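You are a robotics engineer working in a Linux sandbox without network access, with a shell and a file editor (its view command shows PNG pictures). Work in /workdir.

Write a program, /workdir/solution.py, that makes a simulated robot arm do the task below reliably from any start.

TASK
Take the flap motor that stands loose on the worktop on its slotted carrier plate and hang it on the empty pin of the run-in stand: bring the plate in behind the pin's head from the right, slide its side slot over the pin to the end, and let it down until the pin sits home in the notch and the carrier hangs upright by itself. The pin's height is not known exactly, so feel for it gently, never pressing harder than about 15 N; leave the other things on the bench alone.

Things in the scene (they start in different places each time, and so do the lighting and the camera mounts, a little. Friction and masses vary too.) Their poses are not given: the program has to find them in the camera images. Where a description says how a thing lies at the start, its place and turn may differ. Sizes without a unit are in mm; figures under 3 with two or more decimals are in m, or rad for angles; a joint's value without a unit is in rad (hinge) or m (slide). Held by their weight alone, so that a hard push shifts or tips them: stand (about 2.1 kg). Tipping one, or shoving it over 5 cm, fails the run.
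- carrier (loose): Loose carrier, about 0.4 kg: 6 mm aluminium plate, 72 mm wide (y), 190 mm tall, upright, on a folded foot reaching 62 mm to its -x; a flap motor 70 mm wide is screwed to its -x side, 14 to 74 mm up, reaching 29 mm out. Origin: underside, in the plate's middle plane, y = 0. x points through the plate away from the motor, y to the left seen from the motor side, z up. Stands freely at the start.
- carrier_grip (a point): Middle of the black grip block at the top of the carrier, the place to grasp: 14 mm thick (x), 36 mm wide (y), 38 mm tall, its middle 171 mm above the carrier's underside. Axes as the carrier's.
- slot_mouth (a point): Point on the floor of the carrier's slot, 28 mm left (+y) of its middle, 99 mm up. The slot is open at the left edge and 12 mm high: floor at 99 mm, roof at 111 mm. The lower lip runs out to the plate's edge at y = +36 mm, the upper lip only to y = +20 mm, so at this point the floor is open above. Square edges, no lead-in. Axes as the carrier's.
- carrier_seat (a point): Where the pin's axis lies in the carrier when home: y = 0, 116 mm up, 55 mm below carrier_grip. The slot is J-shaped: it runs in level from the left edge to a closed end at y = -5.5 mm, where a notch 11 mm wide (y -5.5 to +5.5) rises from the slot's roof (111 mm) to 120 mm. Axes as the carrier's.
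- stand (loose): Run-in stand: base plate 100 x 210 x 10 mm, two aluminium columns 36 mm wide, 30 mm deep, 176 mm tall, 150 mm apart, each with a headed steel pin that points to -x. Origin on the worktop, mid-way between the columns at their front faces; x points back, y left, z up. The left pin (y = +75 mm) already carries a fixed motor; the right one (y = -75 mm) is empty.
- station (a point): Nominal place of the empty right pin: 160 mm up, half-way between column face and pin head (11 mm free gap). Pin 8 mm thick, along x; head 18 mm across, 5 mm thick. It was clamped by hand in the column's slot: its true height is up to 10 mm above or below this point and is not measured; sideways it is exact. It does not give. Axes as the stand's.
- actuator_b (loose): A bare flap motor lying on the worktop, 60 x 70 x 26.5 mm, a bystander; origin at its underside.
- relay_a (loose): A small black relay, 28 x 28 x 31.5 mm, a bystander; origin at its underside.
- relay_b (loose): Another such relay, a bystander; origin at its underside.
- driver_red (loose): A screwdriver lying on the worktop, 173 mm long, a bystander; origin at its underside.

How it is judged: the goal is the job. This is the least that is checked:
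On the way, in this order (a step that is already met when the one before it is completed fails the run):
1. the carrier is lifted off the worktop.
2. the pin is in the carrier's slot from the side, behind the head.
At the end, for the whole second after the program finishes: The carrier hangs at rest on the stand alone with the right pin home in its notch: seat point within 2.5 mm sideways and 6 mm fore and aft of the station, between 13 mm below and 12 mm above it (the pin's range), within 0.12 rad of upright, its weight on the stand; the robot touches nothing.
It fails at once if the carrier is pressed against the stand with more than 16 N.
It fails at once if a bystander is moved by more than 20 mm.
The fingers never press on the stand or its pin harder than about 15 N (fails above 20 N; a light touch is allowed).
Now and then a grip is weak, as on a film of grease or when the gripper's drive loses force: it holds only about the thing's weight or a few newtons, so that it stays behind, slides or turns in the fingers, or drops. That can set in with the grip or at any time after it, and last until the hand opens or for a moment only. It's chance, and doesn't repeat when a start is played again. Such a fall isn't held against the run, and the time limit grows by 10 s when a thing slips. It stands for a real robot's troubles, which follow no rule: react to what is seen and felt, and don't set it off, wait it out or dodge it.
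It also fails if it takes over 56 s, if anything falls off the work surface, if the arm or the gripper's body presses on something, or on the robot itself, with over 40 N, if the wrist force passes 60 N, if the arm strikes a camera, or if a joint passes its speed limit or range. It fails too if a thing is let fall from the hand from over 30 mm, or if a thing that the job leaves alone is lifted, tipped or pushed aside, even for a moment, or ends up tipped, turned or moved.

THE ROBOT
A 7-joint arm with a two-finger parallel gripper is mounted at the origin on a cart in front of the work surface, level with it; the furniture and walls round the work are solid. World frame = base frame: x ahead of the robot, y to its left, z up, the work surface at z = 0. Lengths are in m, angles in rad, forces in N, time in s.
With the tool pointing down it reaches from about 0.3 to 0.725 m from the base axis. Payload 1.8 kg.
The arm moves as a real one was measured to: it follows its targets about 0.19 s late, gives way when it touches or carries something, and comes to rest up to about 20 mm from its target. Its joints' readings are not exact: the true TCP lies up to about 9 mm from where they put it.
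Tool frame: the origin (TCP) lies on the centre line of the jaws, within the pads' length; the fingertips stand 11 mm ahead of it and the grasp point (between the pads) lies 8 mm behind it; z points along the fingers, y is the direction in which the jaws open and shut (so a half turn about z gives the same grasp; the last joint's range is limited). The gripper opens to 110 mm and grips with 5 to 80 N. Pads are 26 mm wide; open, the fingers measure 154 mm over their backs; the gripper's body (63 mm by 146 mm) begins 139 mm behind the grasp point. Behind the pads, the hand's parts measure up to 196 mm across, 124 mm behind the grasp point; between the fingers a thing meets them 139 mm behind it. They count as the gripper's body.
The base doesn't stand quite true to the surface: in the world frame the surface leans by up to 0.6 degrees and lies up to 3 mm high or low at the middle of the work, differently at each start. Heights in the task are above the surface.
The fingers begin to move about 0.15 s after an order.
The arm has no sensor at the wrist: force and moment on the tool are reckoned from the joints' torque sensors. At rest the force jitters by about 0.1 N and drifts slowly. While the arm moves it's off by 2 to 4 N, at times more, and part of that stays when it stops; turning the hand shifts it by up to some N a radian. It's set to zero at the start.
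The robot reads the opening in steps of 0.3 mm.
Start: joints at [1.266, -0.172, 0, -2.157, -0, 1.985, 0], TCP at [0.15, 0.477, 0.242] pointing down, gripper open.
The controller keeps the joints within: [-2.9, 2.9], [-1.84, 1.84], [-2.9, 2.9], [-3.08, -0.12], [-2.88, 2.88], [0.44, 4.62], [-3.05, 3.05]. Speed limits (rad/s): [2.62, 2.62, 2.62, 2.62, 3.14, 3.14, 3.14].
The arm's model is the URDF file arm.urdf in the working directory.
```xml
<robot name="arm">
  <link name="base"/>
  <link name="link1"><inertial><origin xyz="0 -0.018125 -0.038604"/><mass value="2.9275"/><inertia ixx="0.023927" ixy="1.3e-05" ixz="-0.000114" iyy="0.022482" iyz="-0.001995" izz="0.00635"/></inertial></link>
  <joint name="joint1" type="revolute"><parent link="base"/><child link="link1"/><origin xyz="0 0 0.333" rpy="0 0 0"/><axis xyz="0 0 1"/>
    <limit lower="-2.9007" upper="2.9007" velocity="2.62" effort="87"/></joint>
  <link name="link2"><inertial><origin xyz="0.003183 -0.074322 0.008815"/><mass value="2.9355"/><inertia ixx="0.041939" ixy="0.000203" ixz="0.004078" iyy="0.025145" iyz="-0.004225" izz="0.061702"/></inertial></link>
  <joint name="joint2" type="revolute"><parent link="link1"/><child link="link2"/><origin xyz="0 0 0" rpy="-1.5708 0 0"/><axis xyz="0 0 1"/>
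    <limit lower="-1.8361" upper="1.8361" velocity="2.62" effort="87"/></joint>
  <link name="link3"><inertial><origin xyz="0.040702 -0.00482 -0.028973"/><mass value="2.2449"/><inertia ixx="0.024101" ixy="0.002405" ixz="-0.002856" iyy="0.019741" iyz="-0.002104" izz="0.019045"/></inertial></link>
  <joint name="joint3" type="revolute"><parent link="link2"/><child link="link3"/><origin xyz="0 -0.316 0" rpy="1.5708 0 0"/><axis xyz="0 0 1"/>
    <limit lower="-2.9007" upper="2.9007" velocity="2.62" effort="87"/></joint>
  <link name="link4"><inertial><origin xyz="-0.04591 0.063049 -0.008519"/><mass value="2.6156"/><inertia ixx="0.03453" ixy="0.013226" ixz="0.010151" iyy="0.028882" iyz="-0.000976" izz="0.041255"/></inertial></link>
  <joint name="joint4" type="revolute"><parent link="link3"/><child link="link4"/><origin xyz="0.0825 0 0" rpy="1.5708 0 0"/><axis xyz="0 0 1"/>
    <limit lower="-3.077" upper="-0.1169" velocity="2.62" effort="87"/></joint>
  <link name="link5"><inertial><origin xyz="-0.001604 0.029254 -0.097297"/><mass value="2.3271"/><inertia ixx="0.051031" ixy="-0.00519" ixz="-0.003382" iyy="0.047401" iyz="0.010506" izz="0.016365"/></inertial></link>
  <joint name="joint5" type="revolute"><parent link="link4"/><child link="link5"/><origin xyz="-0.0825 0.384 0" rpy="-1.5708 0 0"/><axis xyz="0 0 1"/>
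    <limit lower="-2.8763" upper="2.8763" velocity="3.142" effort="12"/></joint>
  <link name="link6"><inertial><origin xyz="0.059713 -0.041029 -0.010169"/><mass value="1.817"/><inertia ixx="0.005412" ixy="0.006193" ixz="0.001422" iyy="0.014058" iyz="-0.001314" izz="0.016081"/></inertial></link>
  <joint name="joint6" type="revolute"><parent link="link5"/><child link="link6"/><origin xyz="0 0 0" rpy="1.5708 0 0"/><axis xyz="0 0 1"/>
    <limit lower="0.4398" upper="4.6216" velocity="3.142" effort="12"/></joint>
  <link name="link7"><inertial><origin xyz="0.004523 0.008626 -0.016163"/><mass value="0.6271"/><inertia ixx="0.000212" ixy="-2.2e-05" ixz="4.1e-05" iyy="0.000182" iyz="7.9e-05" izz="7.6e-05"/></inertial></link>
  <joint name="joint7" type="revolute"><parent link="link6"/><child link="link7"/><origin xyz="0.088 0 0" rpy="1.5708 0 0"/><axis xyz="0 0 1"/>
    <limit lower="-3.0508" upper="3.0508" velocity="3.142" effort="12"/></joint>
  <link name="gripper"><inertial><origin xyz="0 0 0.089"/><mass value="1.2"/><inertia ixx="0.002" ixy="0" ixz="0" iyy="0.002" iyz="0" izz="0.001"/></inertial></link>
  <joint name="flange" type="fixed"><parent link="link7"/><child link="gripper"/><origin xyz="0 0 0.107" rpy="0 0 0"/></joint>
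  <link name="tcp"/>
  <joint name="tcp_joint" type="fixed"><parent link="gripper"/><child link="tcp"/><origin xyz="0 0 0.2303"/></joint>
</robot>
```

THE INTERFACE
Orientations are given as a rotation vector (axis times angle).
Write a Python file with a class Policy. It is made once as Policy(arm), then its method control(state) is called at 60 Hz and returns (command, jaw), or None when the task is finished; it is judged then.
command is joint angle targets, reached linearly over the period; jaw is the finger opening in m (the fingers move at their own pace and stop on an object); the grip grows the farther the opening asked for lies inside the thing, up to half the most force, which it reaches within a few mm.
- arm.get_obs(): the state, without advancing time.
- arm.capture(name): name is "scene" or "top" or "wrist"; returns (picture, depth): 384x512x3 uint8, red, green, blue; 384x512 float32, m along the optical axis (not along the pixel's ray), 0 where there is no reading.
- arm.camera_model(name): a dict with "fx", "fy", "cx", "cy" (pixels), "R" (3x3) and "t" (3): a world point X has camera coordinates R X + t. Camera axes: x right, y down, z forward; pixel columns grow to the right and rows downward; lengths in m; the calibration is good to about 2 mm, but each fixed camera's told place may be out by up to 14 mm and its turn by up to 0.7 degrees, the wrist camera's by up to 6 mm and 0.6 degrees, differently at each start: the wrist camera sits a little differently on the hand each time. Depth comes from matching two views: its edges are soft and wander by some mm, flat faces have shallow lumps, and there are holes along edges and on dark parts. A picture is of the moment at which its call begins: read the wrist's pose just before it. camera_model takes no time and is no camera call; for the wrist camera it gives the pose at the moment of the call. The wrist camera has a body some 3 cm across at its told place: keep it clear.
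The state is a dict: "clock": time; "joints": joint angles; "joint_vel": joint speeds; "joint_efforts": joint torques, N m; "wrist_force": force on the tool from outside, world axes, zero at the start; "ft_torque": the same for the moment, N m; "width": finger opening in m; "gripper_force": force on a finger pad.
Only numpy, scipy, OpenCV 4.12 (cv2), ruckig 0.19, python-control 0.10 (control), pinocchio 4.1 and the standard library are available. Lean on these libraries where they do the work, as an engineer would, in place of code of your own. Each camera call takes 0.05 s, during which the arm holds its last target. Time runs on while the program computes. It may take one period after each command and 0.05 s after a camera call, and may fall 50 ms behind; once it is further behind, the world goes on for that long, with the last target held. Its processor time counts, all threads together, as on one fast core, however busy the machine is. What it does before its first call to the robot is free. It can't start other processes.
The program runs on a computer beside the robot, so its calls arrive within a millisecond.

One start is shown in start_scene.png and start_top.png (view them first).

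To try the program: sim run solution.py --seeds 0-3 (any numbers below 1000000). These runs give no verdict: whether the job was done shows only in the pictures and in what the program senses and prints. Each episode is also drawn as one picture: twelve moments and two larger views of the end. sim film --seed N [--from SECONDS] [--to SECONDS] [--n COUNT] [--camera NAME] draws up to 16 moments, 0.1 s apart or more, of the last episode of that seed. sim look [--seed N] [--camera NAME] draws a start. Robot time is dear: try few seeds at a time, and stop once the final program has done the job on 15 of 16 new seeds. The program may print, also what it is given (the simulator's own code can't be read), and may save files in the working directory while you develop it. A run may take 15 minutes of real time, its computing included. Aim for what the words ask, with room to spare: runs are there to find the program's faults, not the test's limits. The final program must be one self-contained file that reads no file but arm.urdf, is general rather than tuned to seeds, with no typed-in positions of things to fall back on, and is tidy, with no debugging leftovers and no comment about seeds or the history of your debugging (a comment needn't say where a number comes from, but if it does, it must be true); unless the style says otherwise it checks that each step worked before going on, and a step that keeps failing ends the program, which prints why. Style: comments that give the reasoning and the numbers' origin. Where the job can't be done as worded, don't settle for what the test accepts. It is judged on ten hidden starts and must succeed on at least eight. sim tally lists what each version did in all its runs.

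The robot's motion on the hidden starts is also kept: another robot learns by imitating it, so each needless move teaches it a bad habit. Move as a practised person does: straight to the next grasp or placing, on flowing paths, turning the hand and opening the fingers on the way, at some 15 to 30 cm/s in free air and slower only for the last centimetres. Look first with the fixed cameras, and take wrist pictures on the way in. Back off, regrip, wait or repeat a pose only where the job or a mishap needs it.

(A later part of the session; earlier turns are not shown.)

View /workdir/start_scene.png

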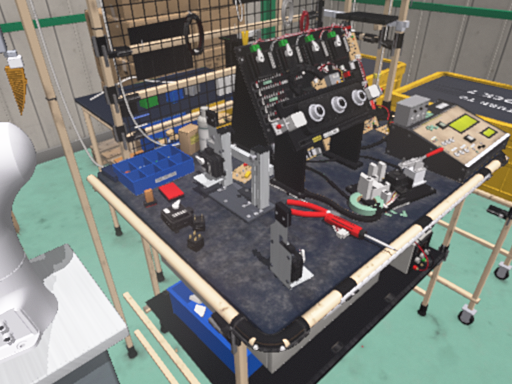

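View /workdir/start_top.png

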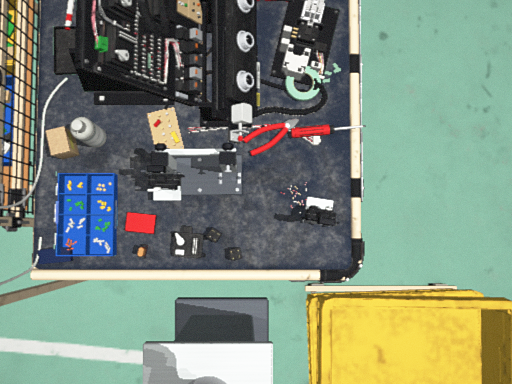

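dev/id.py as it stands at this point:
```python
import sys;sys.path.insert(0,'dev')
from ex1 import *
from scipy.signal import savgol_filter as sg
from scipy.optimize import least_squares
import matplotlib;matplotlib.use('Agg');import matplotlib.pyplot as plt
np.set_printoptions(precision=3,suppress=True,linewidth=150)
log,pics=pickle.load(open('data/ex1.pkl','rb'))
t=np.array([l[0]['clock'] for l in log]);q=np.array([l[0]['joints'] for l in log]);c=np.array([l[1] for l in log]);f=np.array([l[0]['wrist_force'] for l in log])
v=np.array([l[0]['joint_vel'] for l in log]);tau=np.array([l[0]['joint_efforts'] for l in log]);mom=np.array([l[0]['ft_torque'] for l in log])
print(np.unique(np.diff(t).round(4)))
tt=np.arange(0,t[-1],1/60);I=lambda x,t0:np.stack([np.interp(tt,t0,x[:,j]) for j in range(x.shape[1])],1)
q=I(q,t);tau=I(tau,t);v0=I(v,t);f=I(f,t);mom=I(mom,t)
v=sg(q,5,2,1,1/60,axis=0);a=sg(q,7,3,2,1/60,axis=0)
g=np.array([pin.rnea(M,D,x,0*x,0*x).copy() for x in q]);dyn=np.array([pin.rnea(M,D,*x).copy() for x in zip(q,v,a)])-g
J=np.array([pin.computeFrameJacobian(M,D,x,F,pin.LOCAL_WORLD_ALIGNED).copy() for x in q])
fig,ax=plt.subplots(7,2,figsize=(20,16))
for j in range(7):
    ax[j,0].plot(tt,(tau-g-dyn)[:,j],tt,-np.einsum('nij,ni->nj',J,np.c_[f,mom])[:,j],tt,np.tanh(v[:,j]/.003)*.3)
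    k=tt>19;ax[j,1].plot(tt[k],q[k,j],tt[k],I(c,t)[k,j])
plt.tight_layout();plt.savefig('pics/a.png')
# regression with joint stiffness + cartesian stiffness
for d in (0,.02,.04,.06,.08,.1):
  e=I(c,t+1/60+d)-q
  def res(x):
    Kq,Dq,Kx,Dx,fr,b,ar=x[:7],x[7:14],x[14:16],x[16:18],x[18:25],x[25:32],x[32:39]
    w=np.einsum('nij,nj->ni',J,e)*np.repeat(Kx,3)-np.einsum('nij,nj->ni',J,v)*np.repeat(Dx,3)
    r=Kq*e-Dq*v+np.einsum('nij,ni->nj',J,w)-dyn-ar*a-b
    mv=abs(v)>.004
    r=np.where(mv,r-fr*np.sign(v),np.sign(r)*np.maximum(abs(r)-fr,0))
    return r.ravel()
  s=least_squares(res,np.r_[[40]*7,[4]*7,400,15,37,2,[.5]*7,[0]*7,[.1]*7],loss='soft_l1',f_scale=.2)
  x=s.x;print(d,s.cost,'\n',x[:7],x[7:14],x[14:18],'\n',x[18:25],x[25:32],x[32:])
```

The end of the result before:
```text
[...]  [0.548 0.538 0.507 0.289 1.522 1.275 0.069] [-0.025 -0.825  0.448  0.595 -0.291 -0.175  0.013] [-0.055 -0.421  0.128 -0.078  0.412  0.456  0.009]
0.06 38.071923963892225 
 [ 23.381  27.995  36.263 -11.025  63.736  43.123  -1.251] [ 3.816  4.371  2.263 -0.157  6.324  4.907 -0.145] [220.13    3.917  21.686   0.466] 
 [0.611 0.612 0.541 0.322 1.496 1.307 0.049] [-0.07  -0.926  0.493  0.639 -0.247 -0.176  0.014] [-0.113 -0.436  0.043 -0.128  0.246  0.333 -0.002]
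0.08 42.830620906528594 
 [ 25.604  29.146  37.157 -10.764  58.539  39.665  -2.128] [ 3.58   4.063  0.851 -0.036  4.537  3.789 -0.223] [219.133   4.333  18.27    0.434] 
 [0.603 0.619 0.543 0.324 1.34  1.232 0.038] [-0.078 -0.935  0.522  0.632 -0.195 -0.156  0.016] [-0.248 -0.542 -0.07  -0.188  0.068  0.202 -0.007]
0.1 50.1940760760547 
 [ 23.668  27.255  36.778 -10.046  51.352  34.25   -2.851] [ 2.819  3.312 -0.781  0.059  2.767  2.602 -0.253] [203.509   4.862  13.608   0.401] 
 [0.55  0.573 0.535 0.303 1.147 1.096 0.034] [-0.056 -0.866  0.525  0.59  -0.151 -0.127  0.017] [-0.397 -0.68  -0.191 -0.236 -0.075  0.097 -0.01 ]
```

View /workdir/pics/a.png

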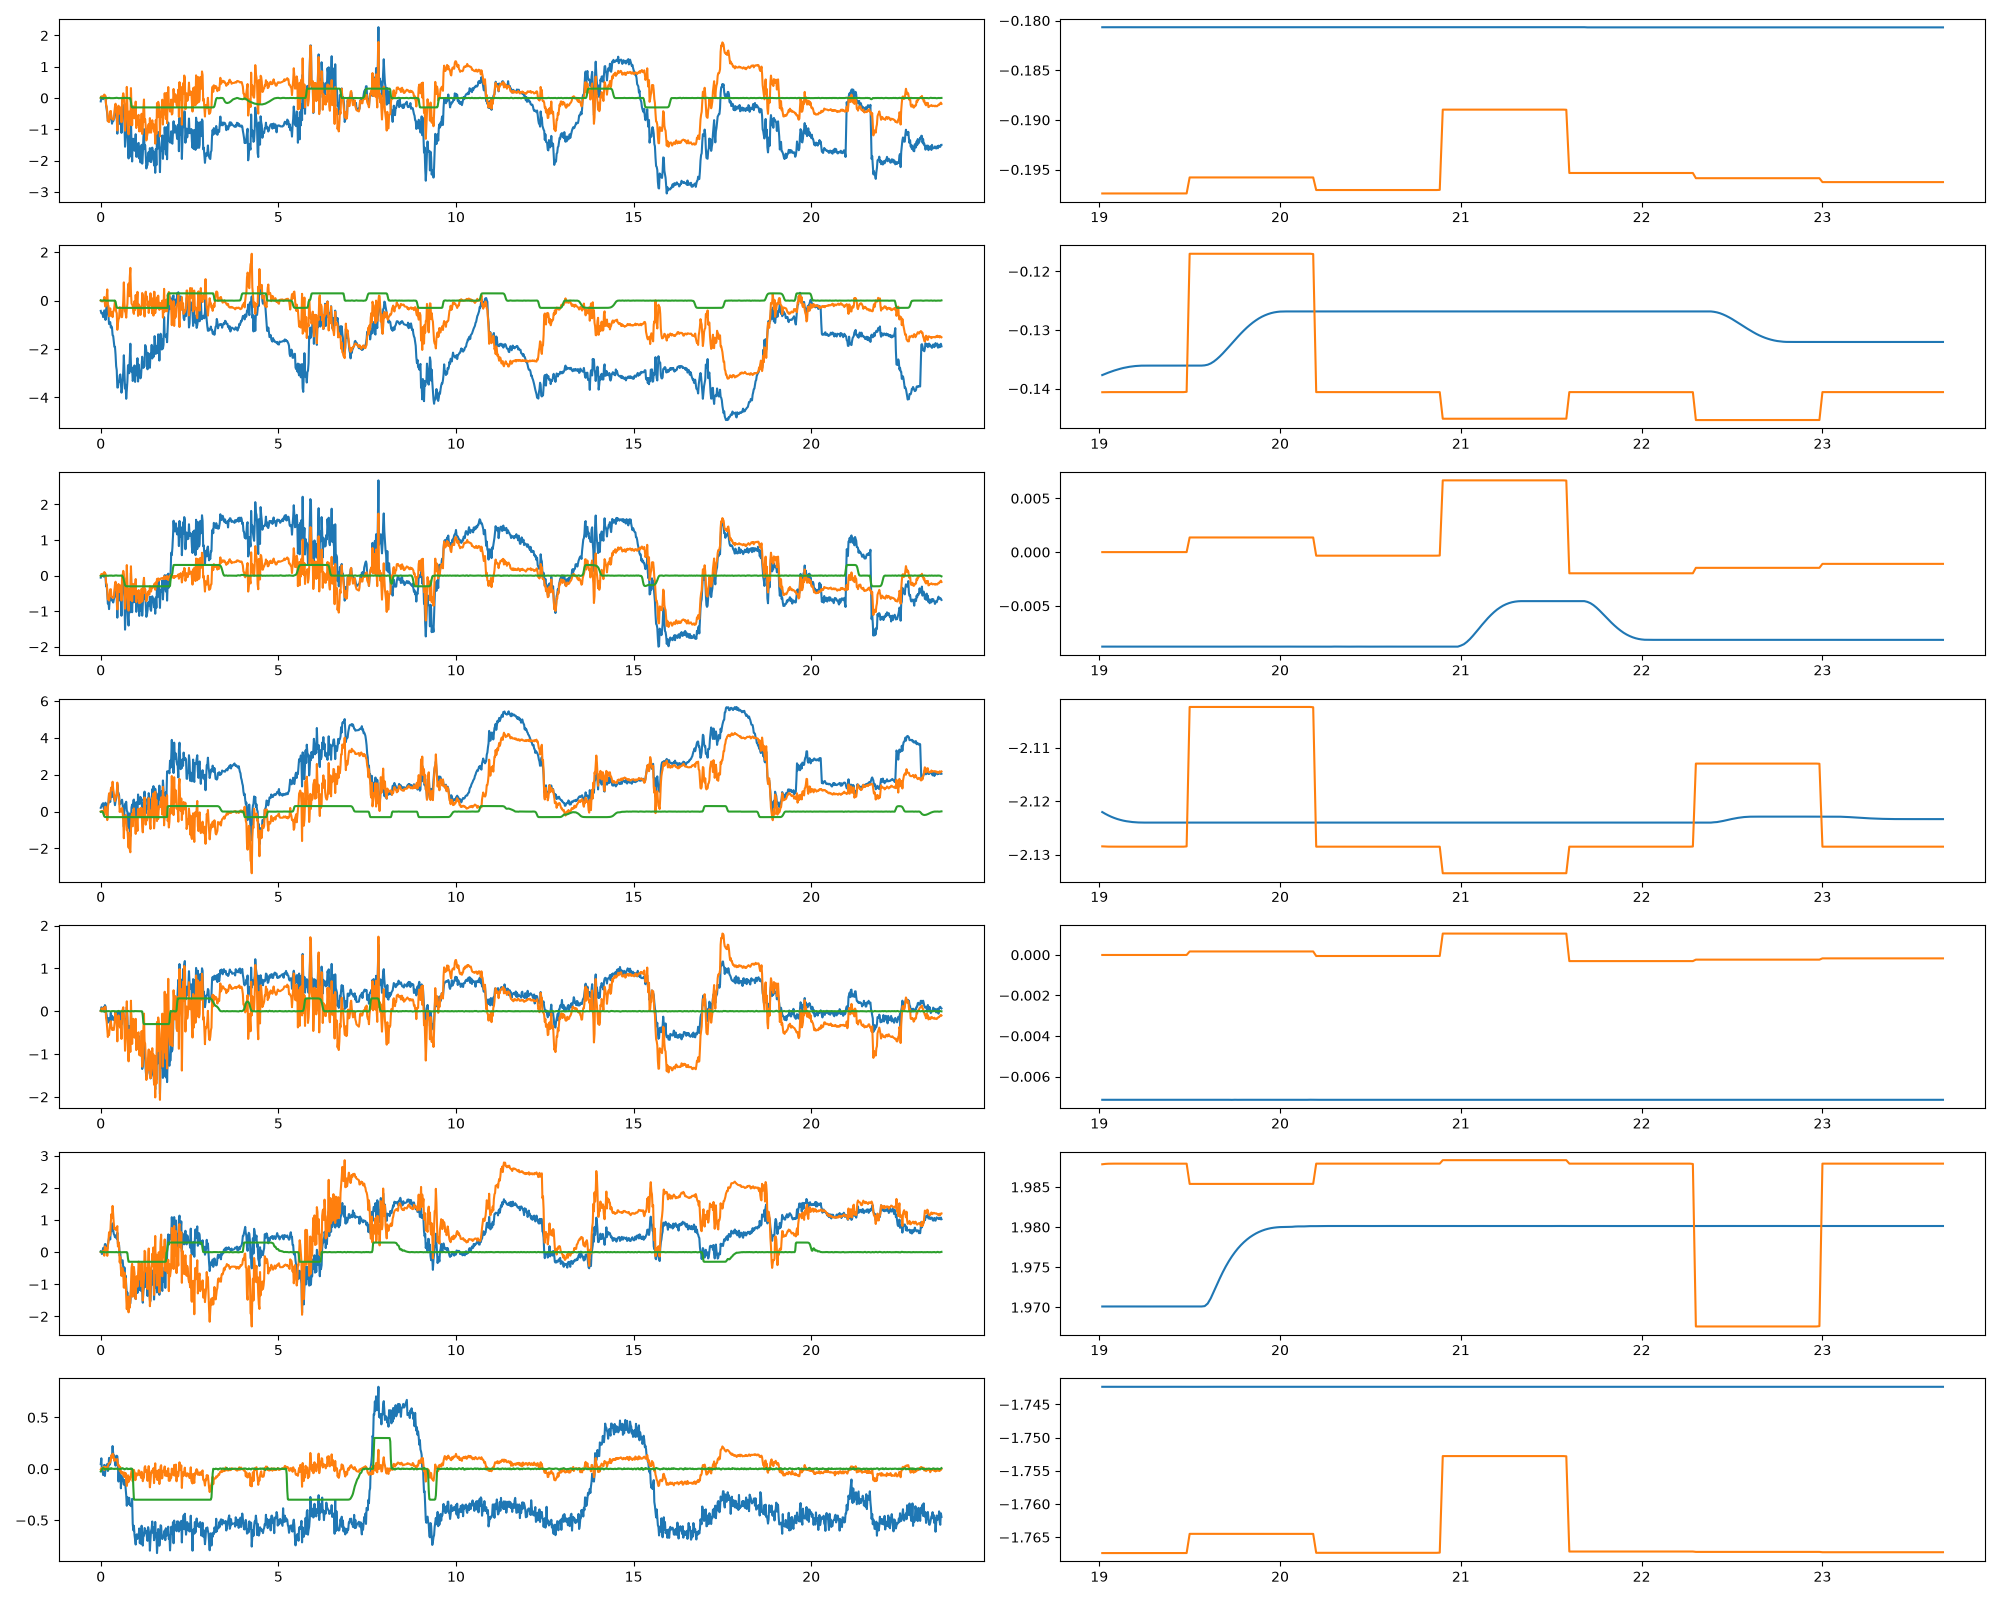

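```bash
cd /workdir; cat > dev/id2.py <<'E'
exec(open('dev/id.py').read().split('fig,ax')[0])
y=tau-g+np.einsum('nij,ni->nj',J,np.c_[f,mom])
best=None
for d in (.04,.05,.06,.07,.08,.09,.1):
  e=I(c,t+1/60+d)-q
  def mod(x):
    Kq,Dq,Kx,Dx,b=x[:7],x[7:14],x[14:16],x[16:18],x[18:25]
    w=np.einsum('nij,nj->ni',J,e)*np.repeat(Kx,3)-np.einsum('nij,nj->ni',J,v)*np.repeat(Dx,3)
    return Kq*e-Dq*v+np.einsum('nij,ni->nj',J,w)+b+x[25]*g
  s=least_squares(lambda x:(mod(x)-y).ravel(),np.r_[[40]*7,[4]*7,400,15,37,2,[0]*7,0],loss='soft_l1',f_scale=.1)
  x=s.x;print(d,s.cost,'\n',x[:7],x[7:14],x[14:18],x[18:])
  if best is None or s.cost<best[0]:best=(s.cost,mod(x))
fig,ax=plt.subplots(7,2,figsize=(20,16))
for j in range(7):
    ax[j,0].plot(tt,y[:,j],tt,best[1][:,j]);ax[j,1].plot(np.arcsinh(v[:,j]/.02),(best[1]-dyn)[:,j],'.',ms=3);ax[j,1].grid()
plt.tight_layout();plt.savefig('pics/a.png')
E
python3 dev/id2.py
```

View /workdir/pics/a.png

```text
[0.017 0.017 0.067]
0.04 202.2493016937711 
 [38.083 58.414 53.075 16.782  9.455 29.139 21.656] [ 6.694 10.874  4.638  4.85   7.071  5.419  3.311] [205.037  -2.004  23.578  -0.461] [-0.274 -1.585 -0.329  1.625  0.244 -0.131  0.025 -0.061]
0.05 195.58654405109147 
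 [39.55  60.764 52.371 16.179  8.979 29.121 21.428] [ 6.541 10.873  4.023  4.588  6.502  5.302  3.06 ] [220.716  -1.279  24.326  -0.323] [-0.252 -1.53  -0.328  1.6    0.246 -0.133  0.028 -0.062]
0.06 190.49758225910296 
 [40.73  63.095 51.862 16.144  8.561 29.181 21.253] [ 6.311 10.822  3.428  4.478  5.796  5.123  2.82 ] [235.067  -0.674  24.619  -0.23 ] [-0.235 -1.49  -0.329  1.591  0.249 -0.132  0.031 -0.063]
0.07 187.74855078447425 
 [42.133 65.399 51.465 16.098  8.195 29.08  20.863] [ 6.065 10.753  2.815  4.36   5.067  4.9    2.551] [249.007   0.155  24.595  -0.127] [-0.219 -1.435 -0.335  1.569  0.249 -0.133  0.032 -0.063]
0.08 188.69906371259847 
 [43.184 67.28  51.152 15.411  7.791 28.727 20.267] [ 5.746 10.593  2.173  4.024  4.44   4.602  2.257] [263.59    1.183  24.288  -0.011] [-0.214 -1.361 -0.343  1.524  0.249 -0.143  0.031 -0.062]
0.09 192.79645298859398 
 [43.046 68.69  50.949 14.414  7.523 28.327 19.739] [ 5.273 10.294  1.437  3.529  3.63   4.233  1.979] [275.405   2.     23.546   0.059] [-0.226 -1.372 -0.351  1.55   0.249 -0.143  0.03  -0.065]
0.1 199.30407971112854 
 [42.235 69.717 51.054 13.072  7.568 27.982 19.34 ] [4.723 9.892 0.595 2.92  2.802 3.81  1.72 ] [281.693   2.507  22.072   0.087] [-0.248 -1.396 -0.361  1.577  0.246 -0.14   0.027 -0.066]
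```

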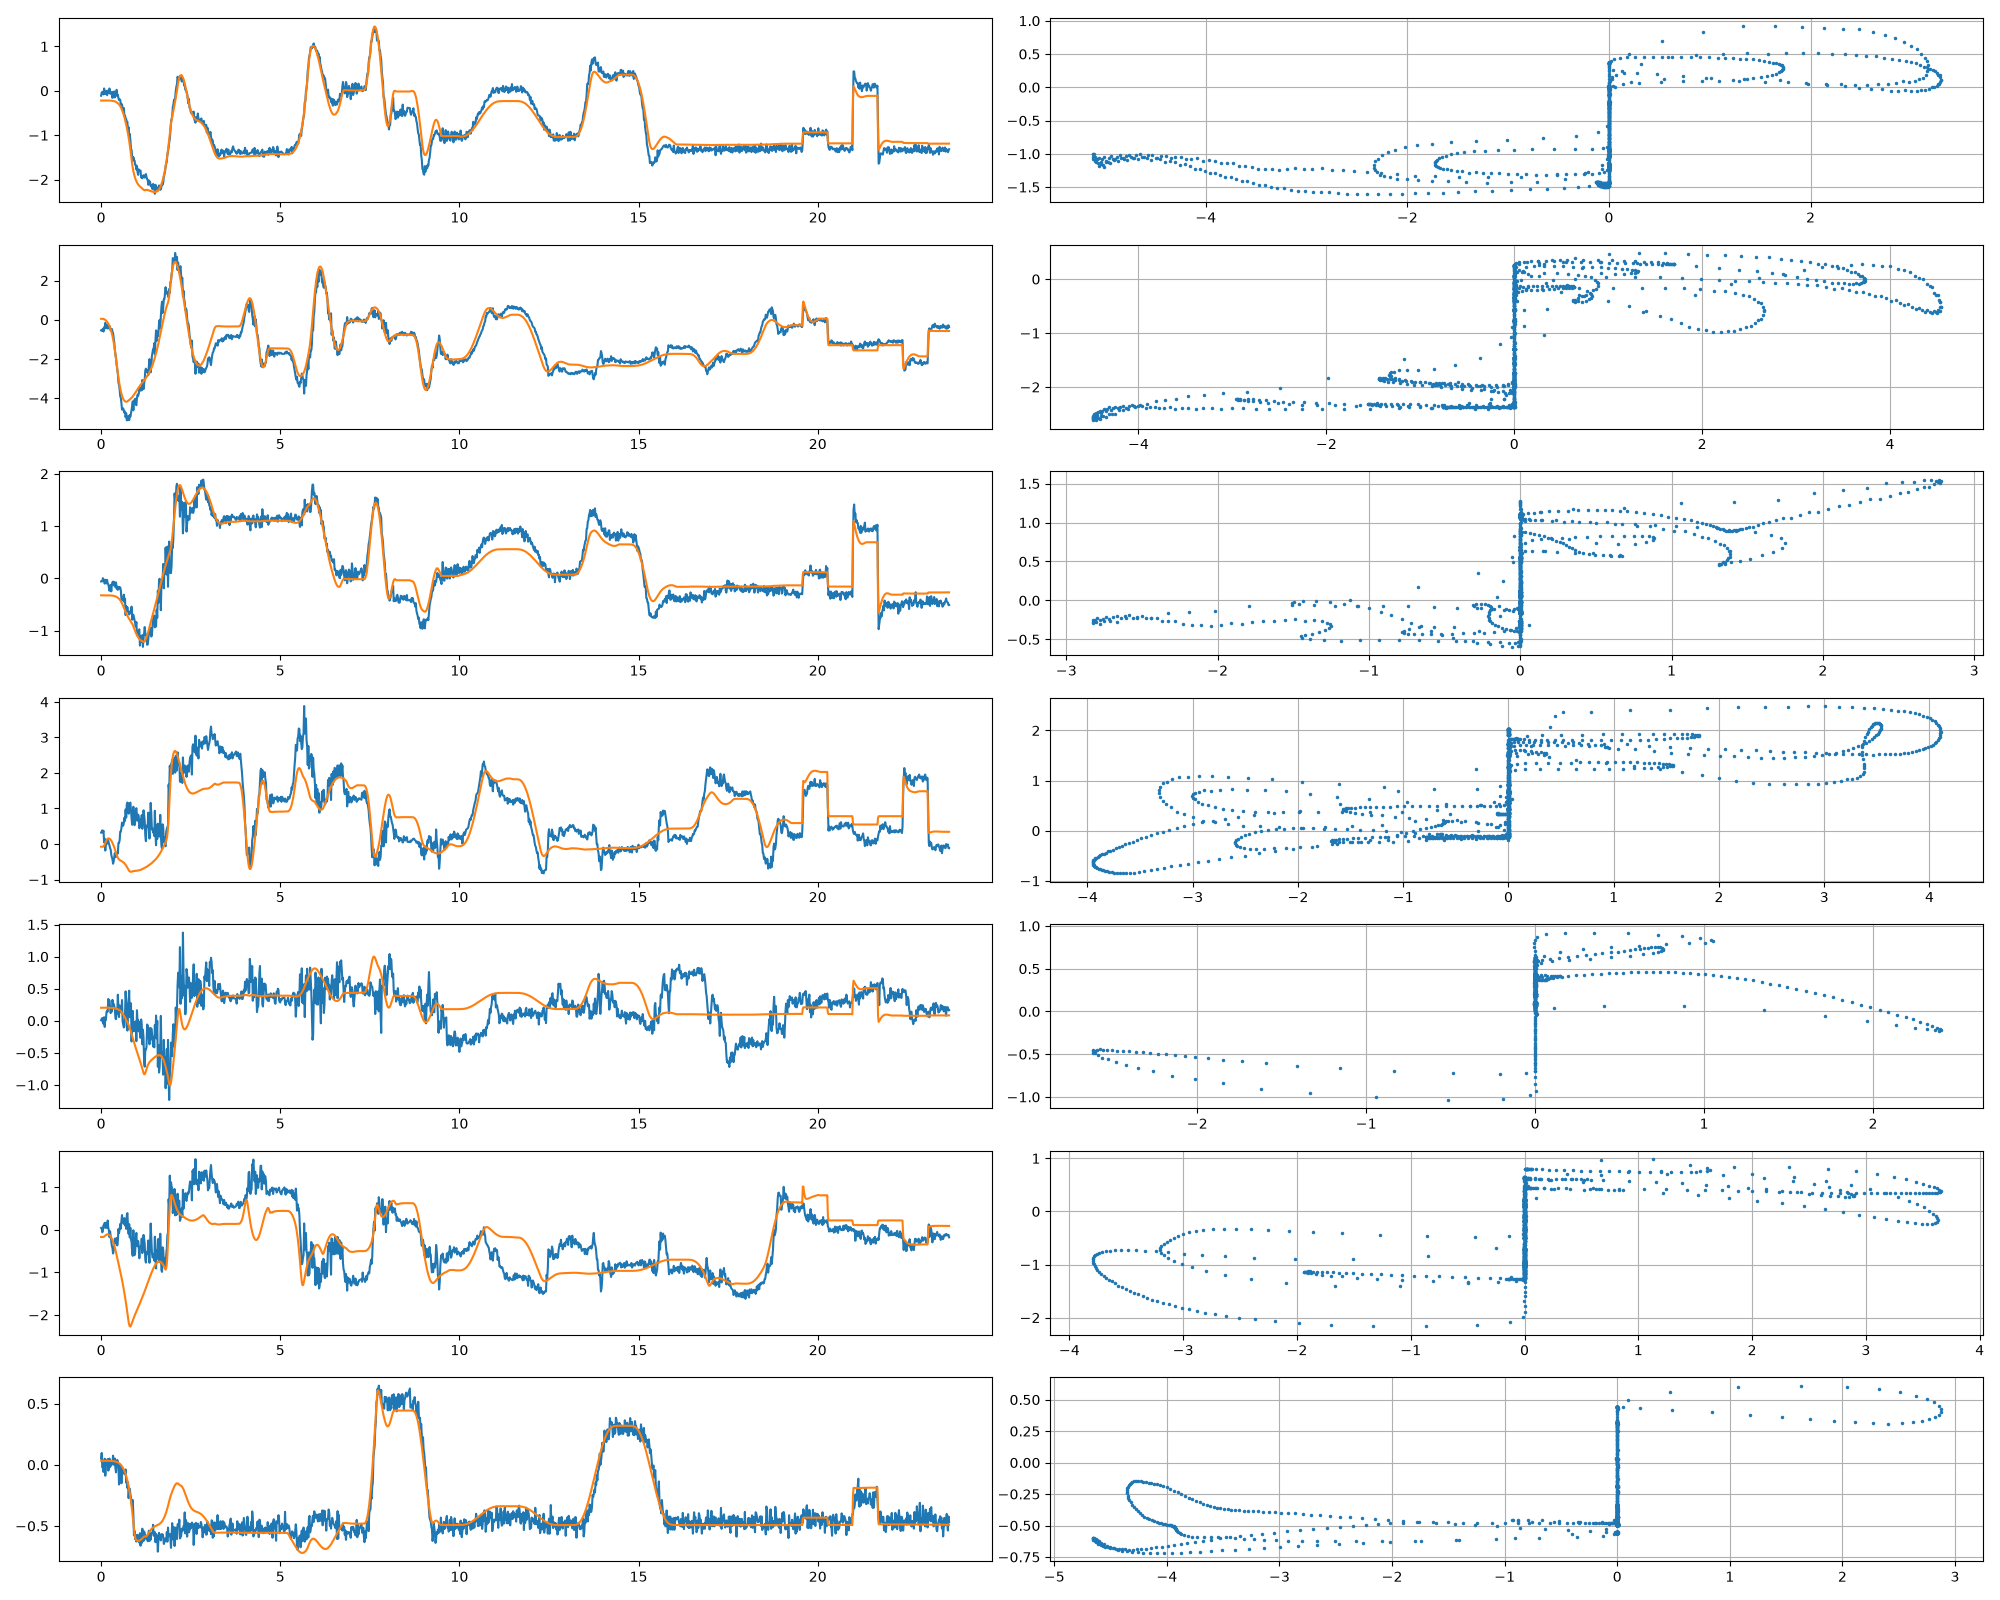

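```bash
cd /workdir; cat > dev/id2.py <<'E'
exec(open('dev/id.py').read().split('fig,ax')[0])
Z=np.array([fk(x)[1][:,2] for x in q])
Y=lambda h:tau-g+np.einsum('nij,ni->nj',J,np.c_[f,mom+np.cross(h*Z,f)])
def Jat(h):
    K=J.copy();K[:,:3]+=np.cross(J[:,3:],(h*Z)[:,:,None],axis=1);return K
best=None
for d in (.05,.06,.07,.08,.09):
  e=I(c,t+1/60+d)-q
  def mod(x):
    Kq,Dq,Kx,Dx,b=x[:7],x[7:14],x[14:16],x[16:18],x[18:25];K=Jat(x[27])
    w=np.einsum('nij,nj->ni',K,e)*np.repeat(Kx,3)-np.einsum('nij,nj->ni',K,v)*np.repeat(Dx,3)
    return Kq*e-Dq*v+np.einsum('nij,ni->nj',K,w)+b+x[25]*g
  s=least_squares(lambda x:(mod(x)-Y(x[26])).ravel(),np.r_[[40]*7,[4]*7,400,15,37,2,[0]*7,0,-.2,-.2],loss='soft_l1',f_scale=.1)
  x=s.x;print(d,s.cost,'\n',x[:7],x[7:14],x[14:18],x[18:])
  if best is None or s.cost<best[0]:best=(s.cost,mod(x)-x[18:25]-x[25]*g,Y(x[26]))
fig,ax=plt.subplots(7,2,figsize=(20,16))
for j in range(7):
    ax[j,0].plot(tt,best[2][:,j],tt,best[1][:,j]);ax[j,1].scatter(np.arcsinh(v[:,j]/.02),(best[1]-dyn)[:,j],c=tt,s=6);ax[j,1].grid()
plt.tight_layout();plt.savefig('pics/a.png')
E
python3 dev/id2.py
```

View /workdir/pics/a.png

```text
[0.017 0.017 0.067]
0.05 56.34402508721167 
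 [38.002 28.432 49.725 26.513 32.895 27.262 13.024] [ 5.965  6.331 10.083  6.155  4.165  3.16   1.754] [337.711  10.348  36.145   1.679] [-0.162  0.029 -0.153  0.057 -0.02   0.034 -0.002  0.004 -0.226 -0.23 ]
0.06 41.68419426668184 
 [38.784 29.98  49.202 26.558 33.264 26.996 12.469] [5.712 6.459 8.721 5.991 3.885 2.888 1.558] [347.592  11.431  34.819   1.719] [-0.155  0.038 -0.154  0.069 -0.022  0.029 -0.002  0.003 -0.228 -0.228]
0.07 30.19170045814553 
 [39.516 31.667 48.549 26.496 33.679 26.642 11.814] [5.435 6.558 7.349 5.793 3.601 2.603 1.362] [357.098  12.571  33.221   1.743] [-0.15   0.062 -0.156  0.067 -0.025  0.024 -0.002  0.002 -0.231 -0.227]
0.08 25.372383665277308 
 [40.486 32.914 47.924 26.368 34.183 26.238 11.129] [5.154 6.55  6.108 5.564 3.327 2.311 1.175] [366.319  13.621  31.24    1.733] [-0.142  0.112 -0.158  0.037 -0.03   0.016 -0.004  0.002 -0.234 -0.225]
0.09 27.60700591073462 
 [40.833 33.687 47.585 26.307 34.733 25.992 10.712] [4.8   6.472 4.979 5.345 3.038 2.062 1.025] [372.913  14.167  28.702   1.652] [-0.142  0.184 -0.161 -0.017 -0.035  0.01  -0.006  0.004 -0.236 -0.223]
```

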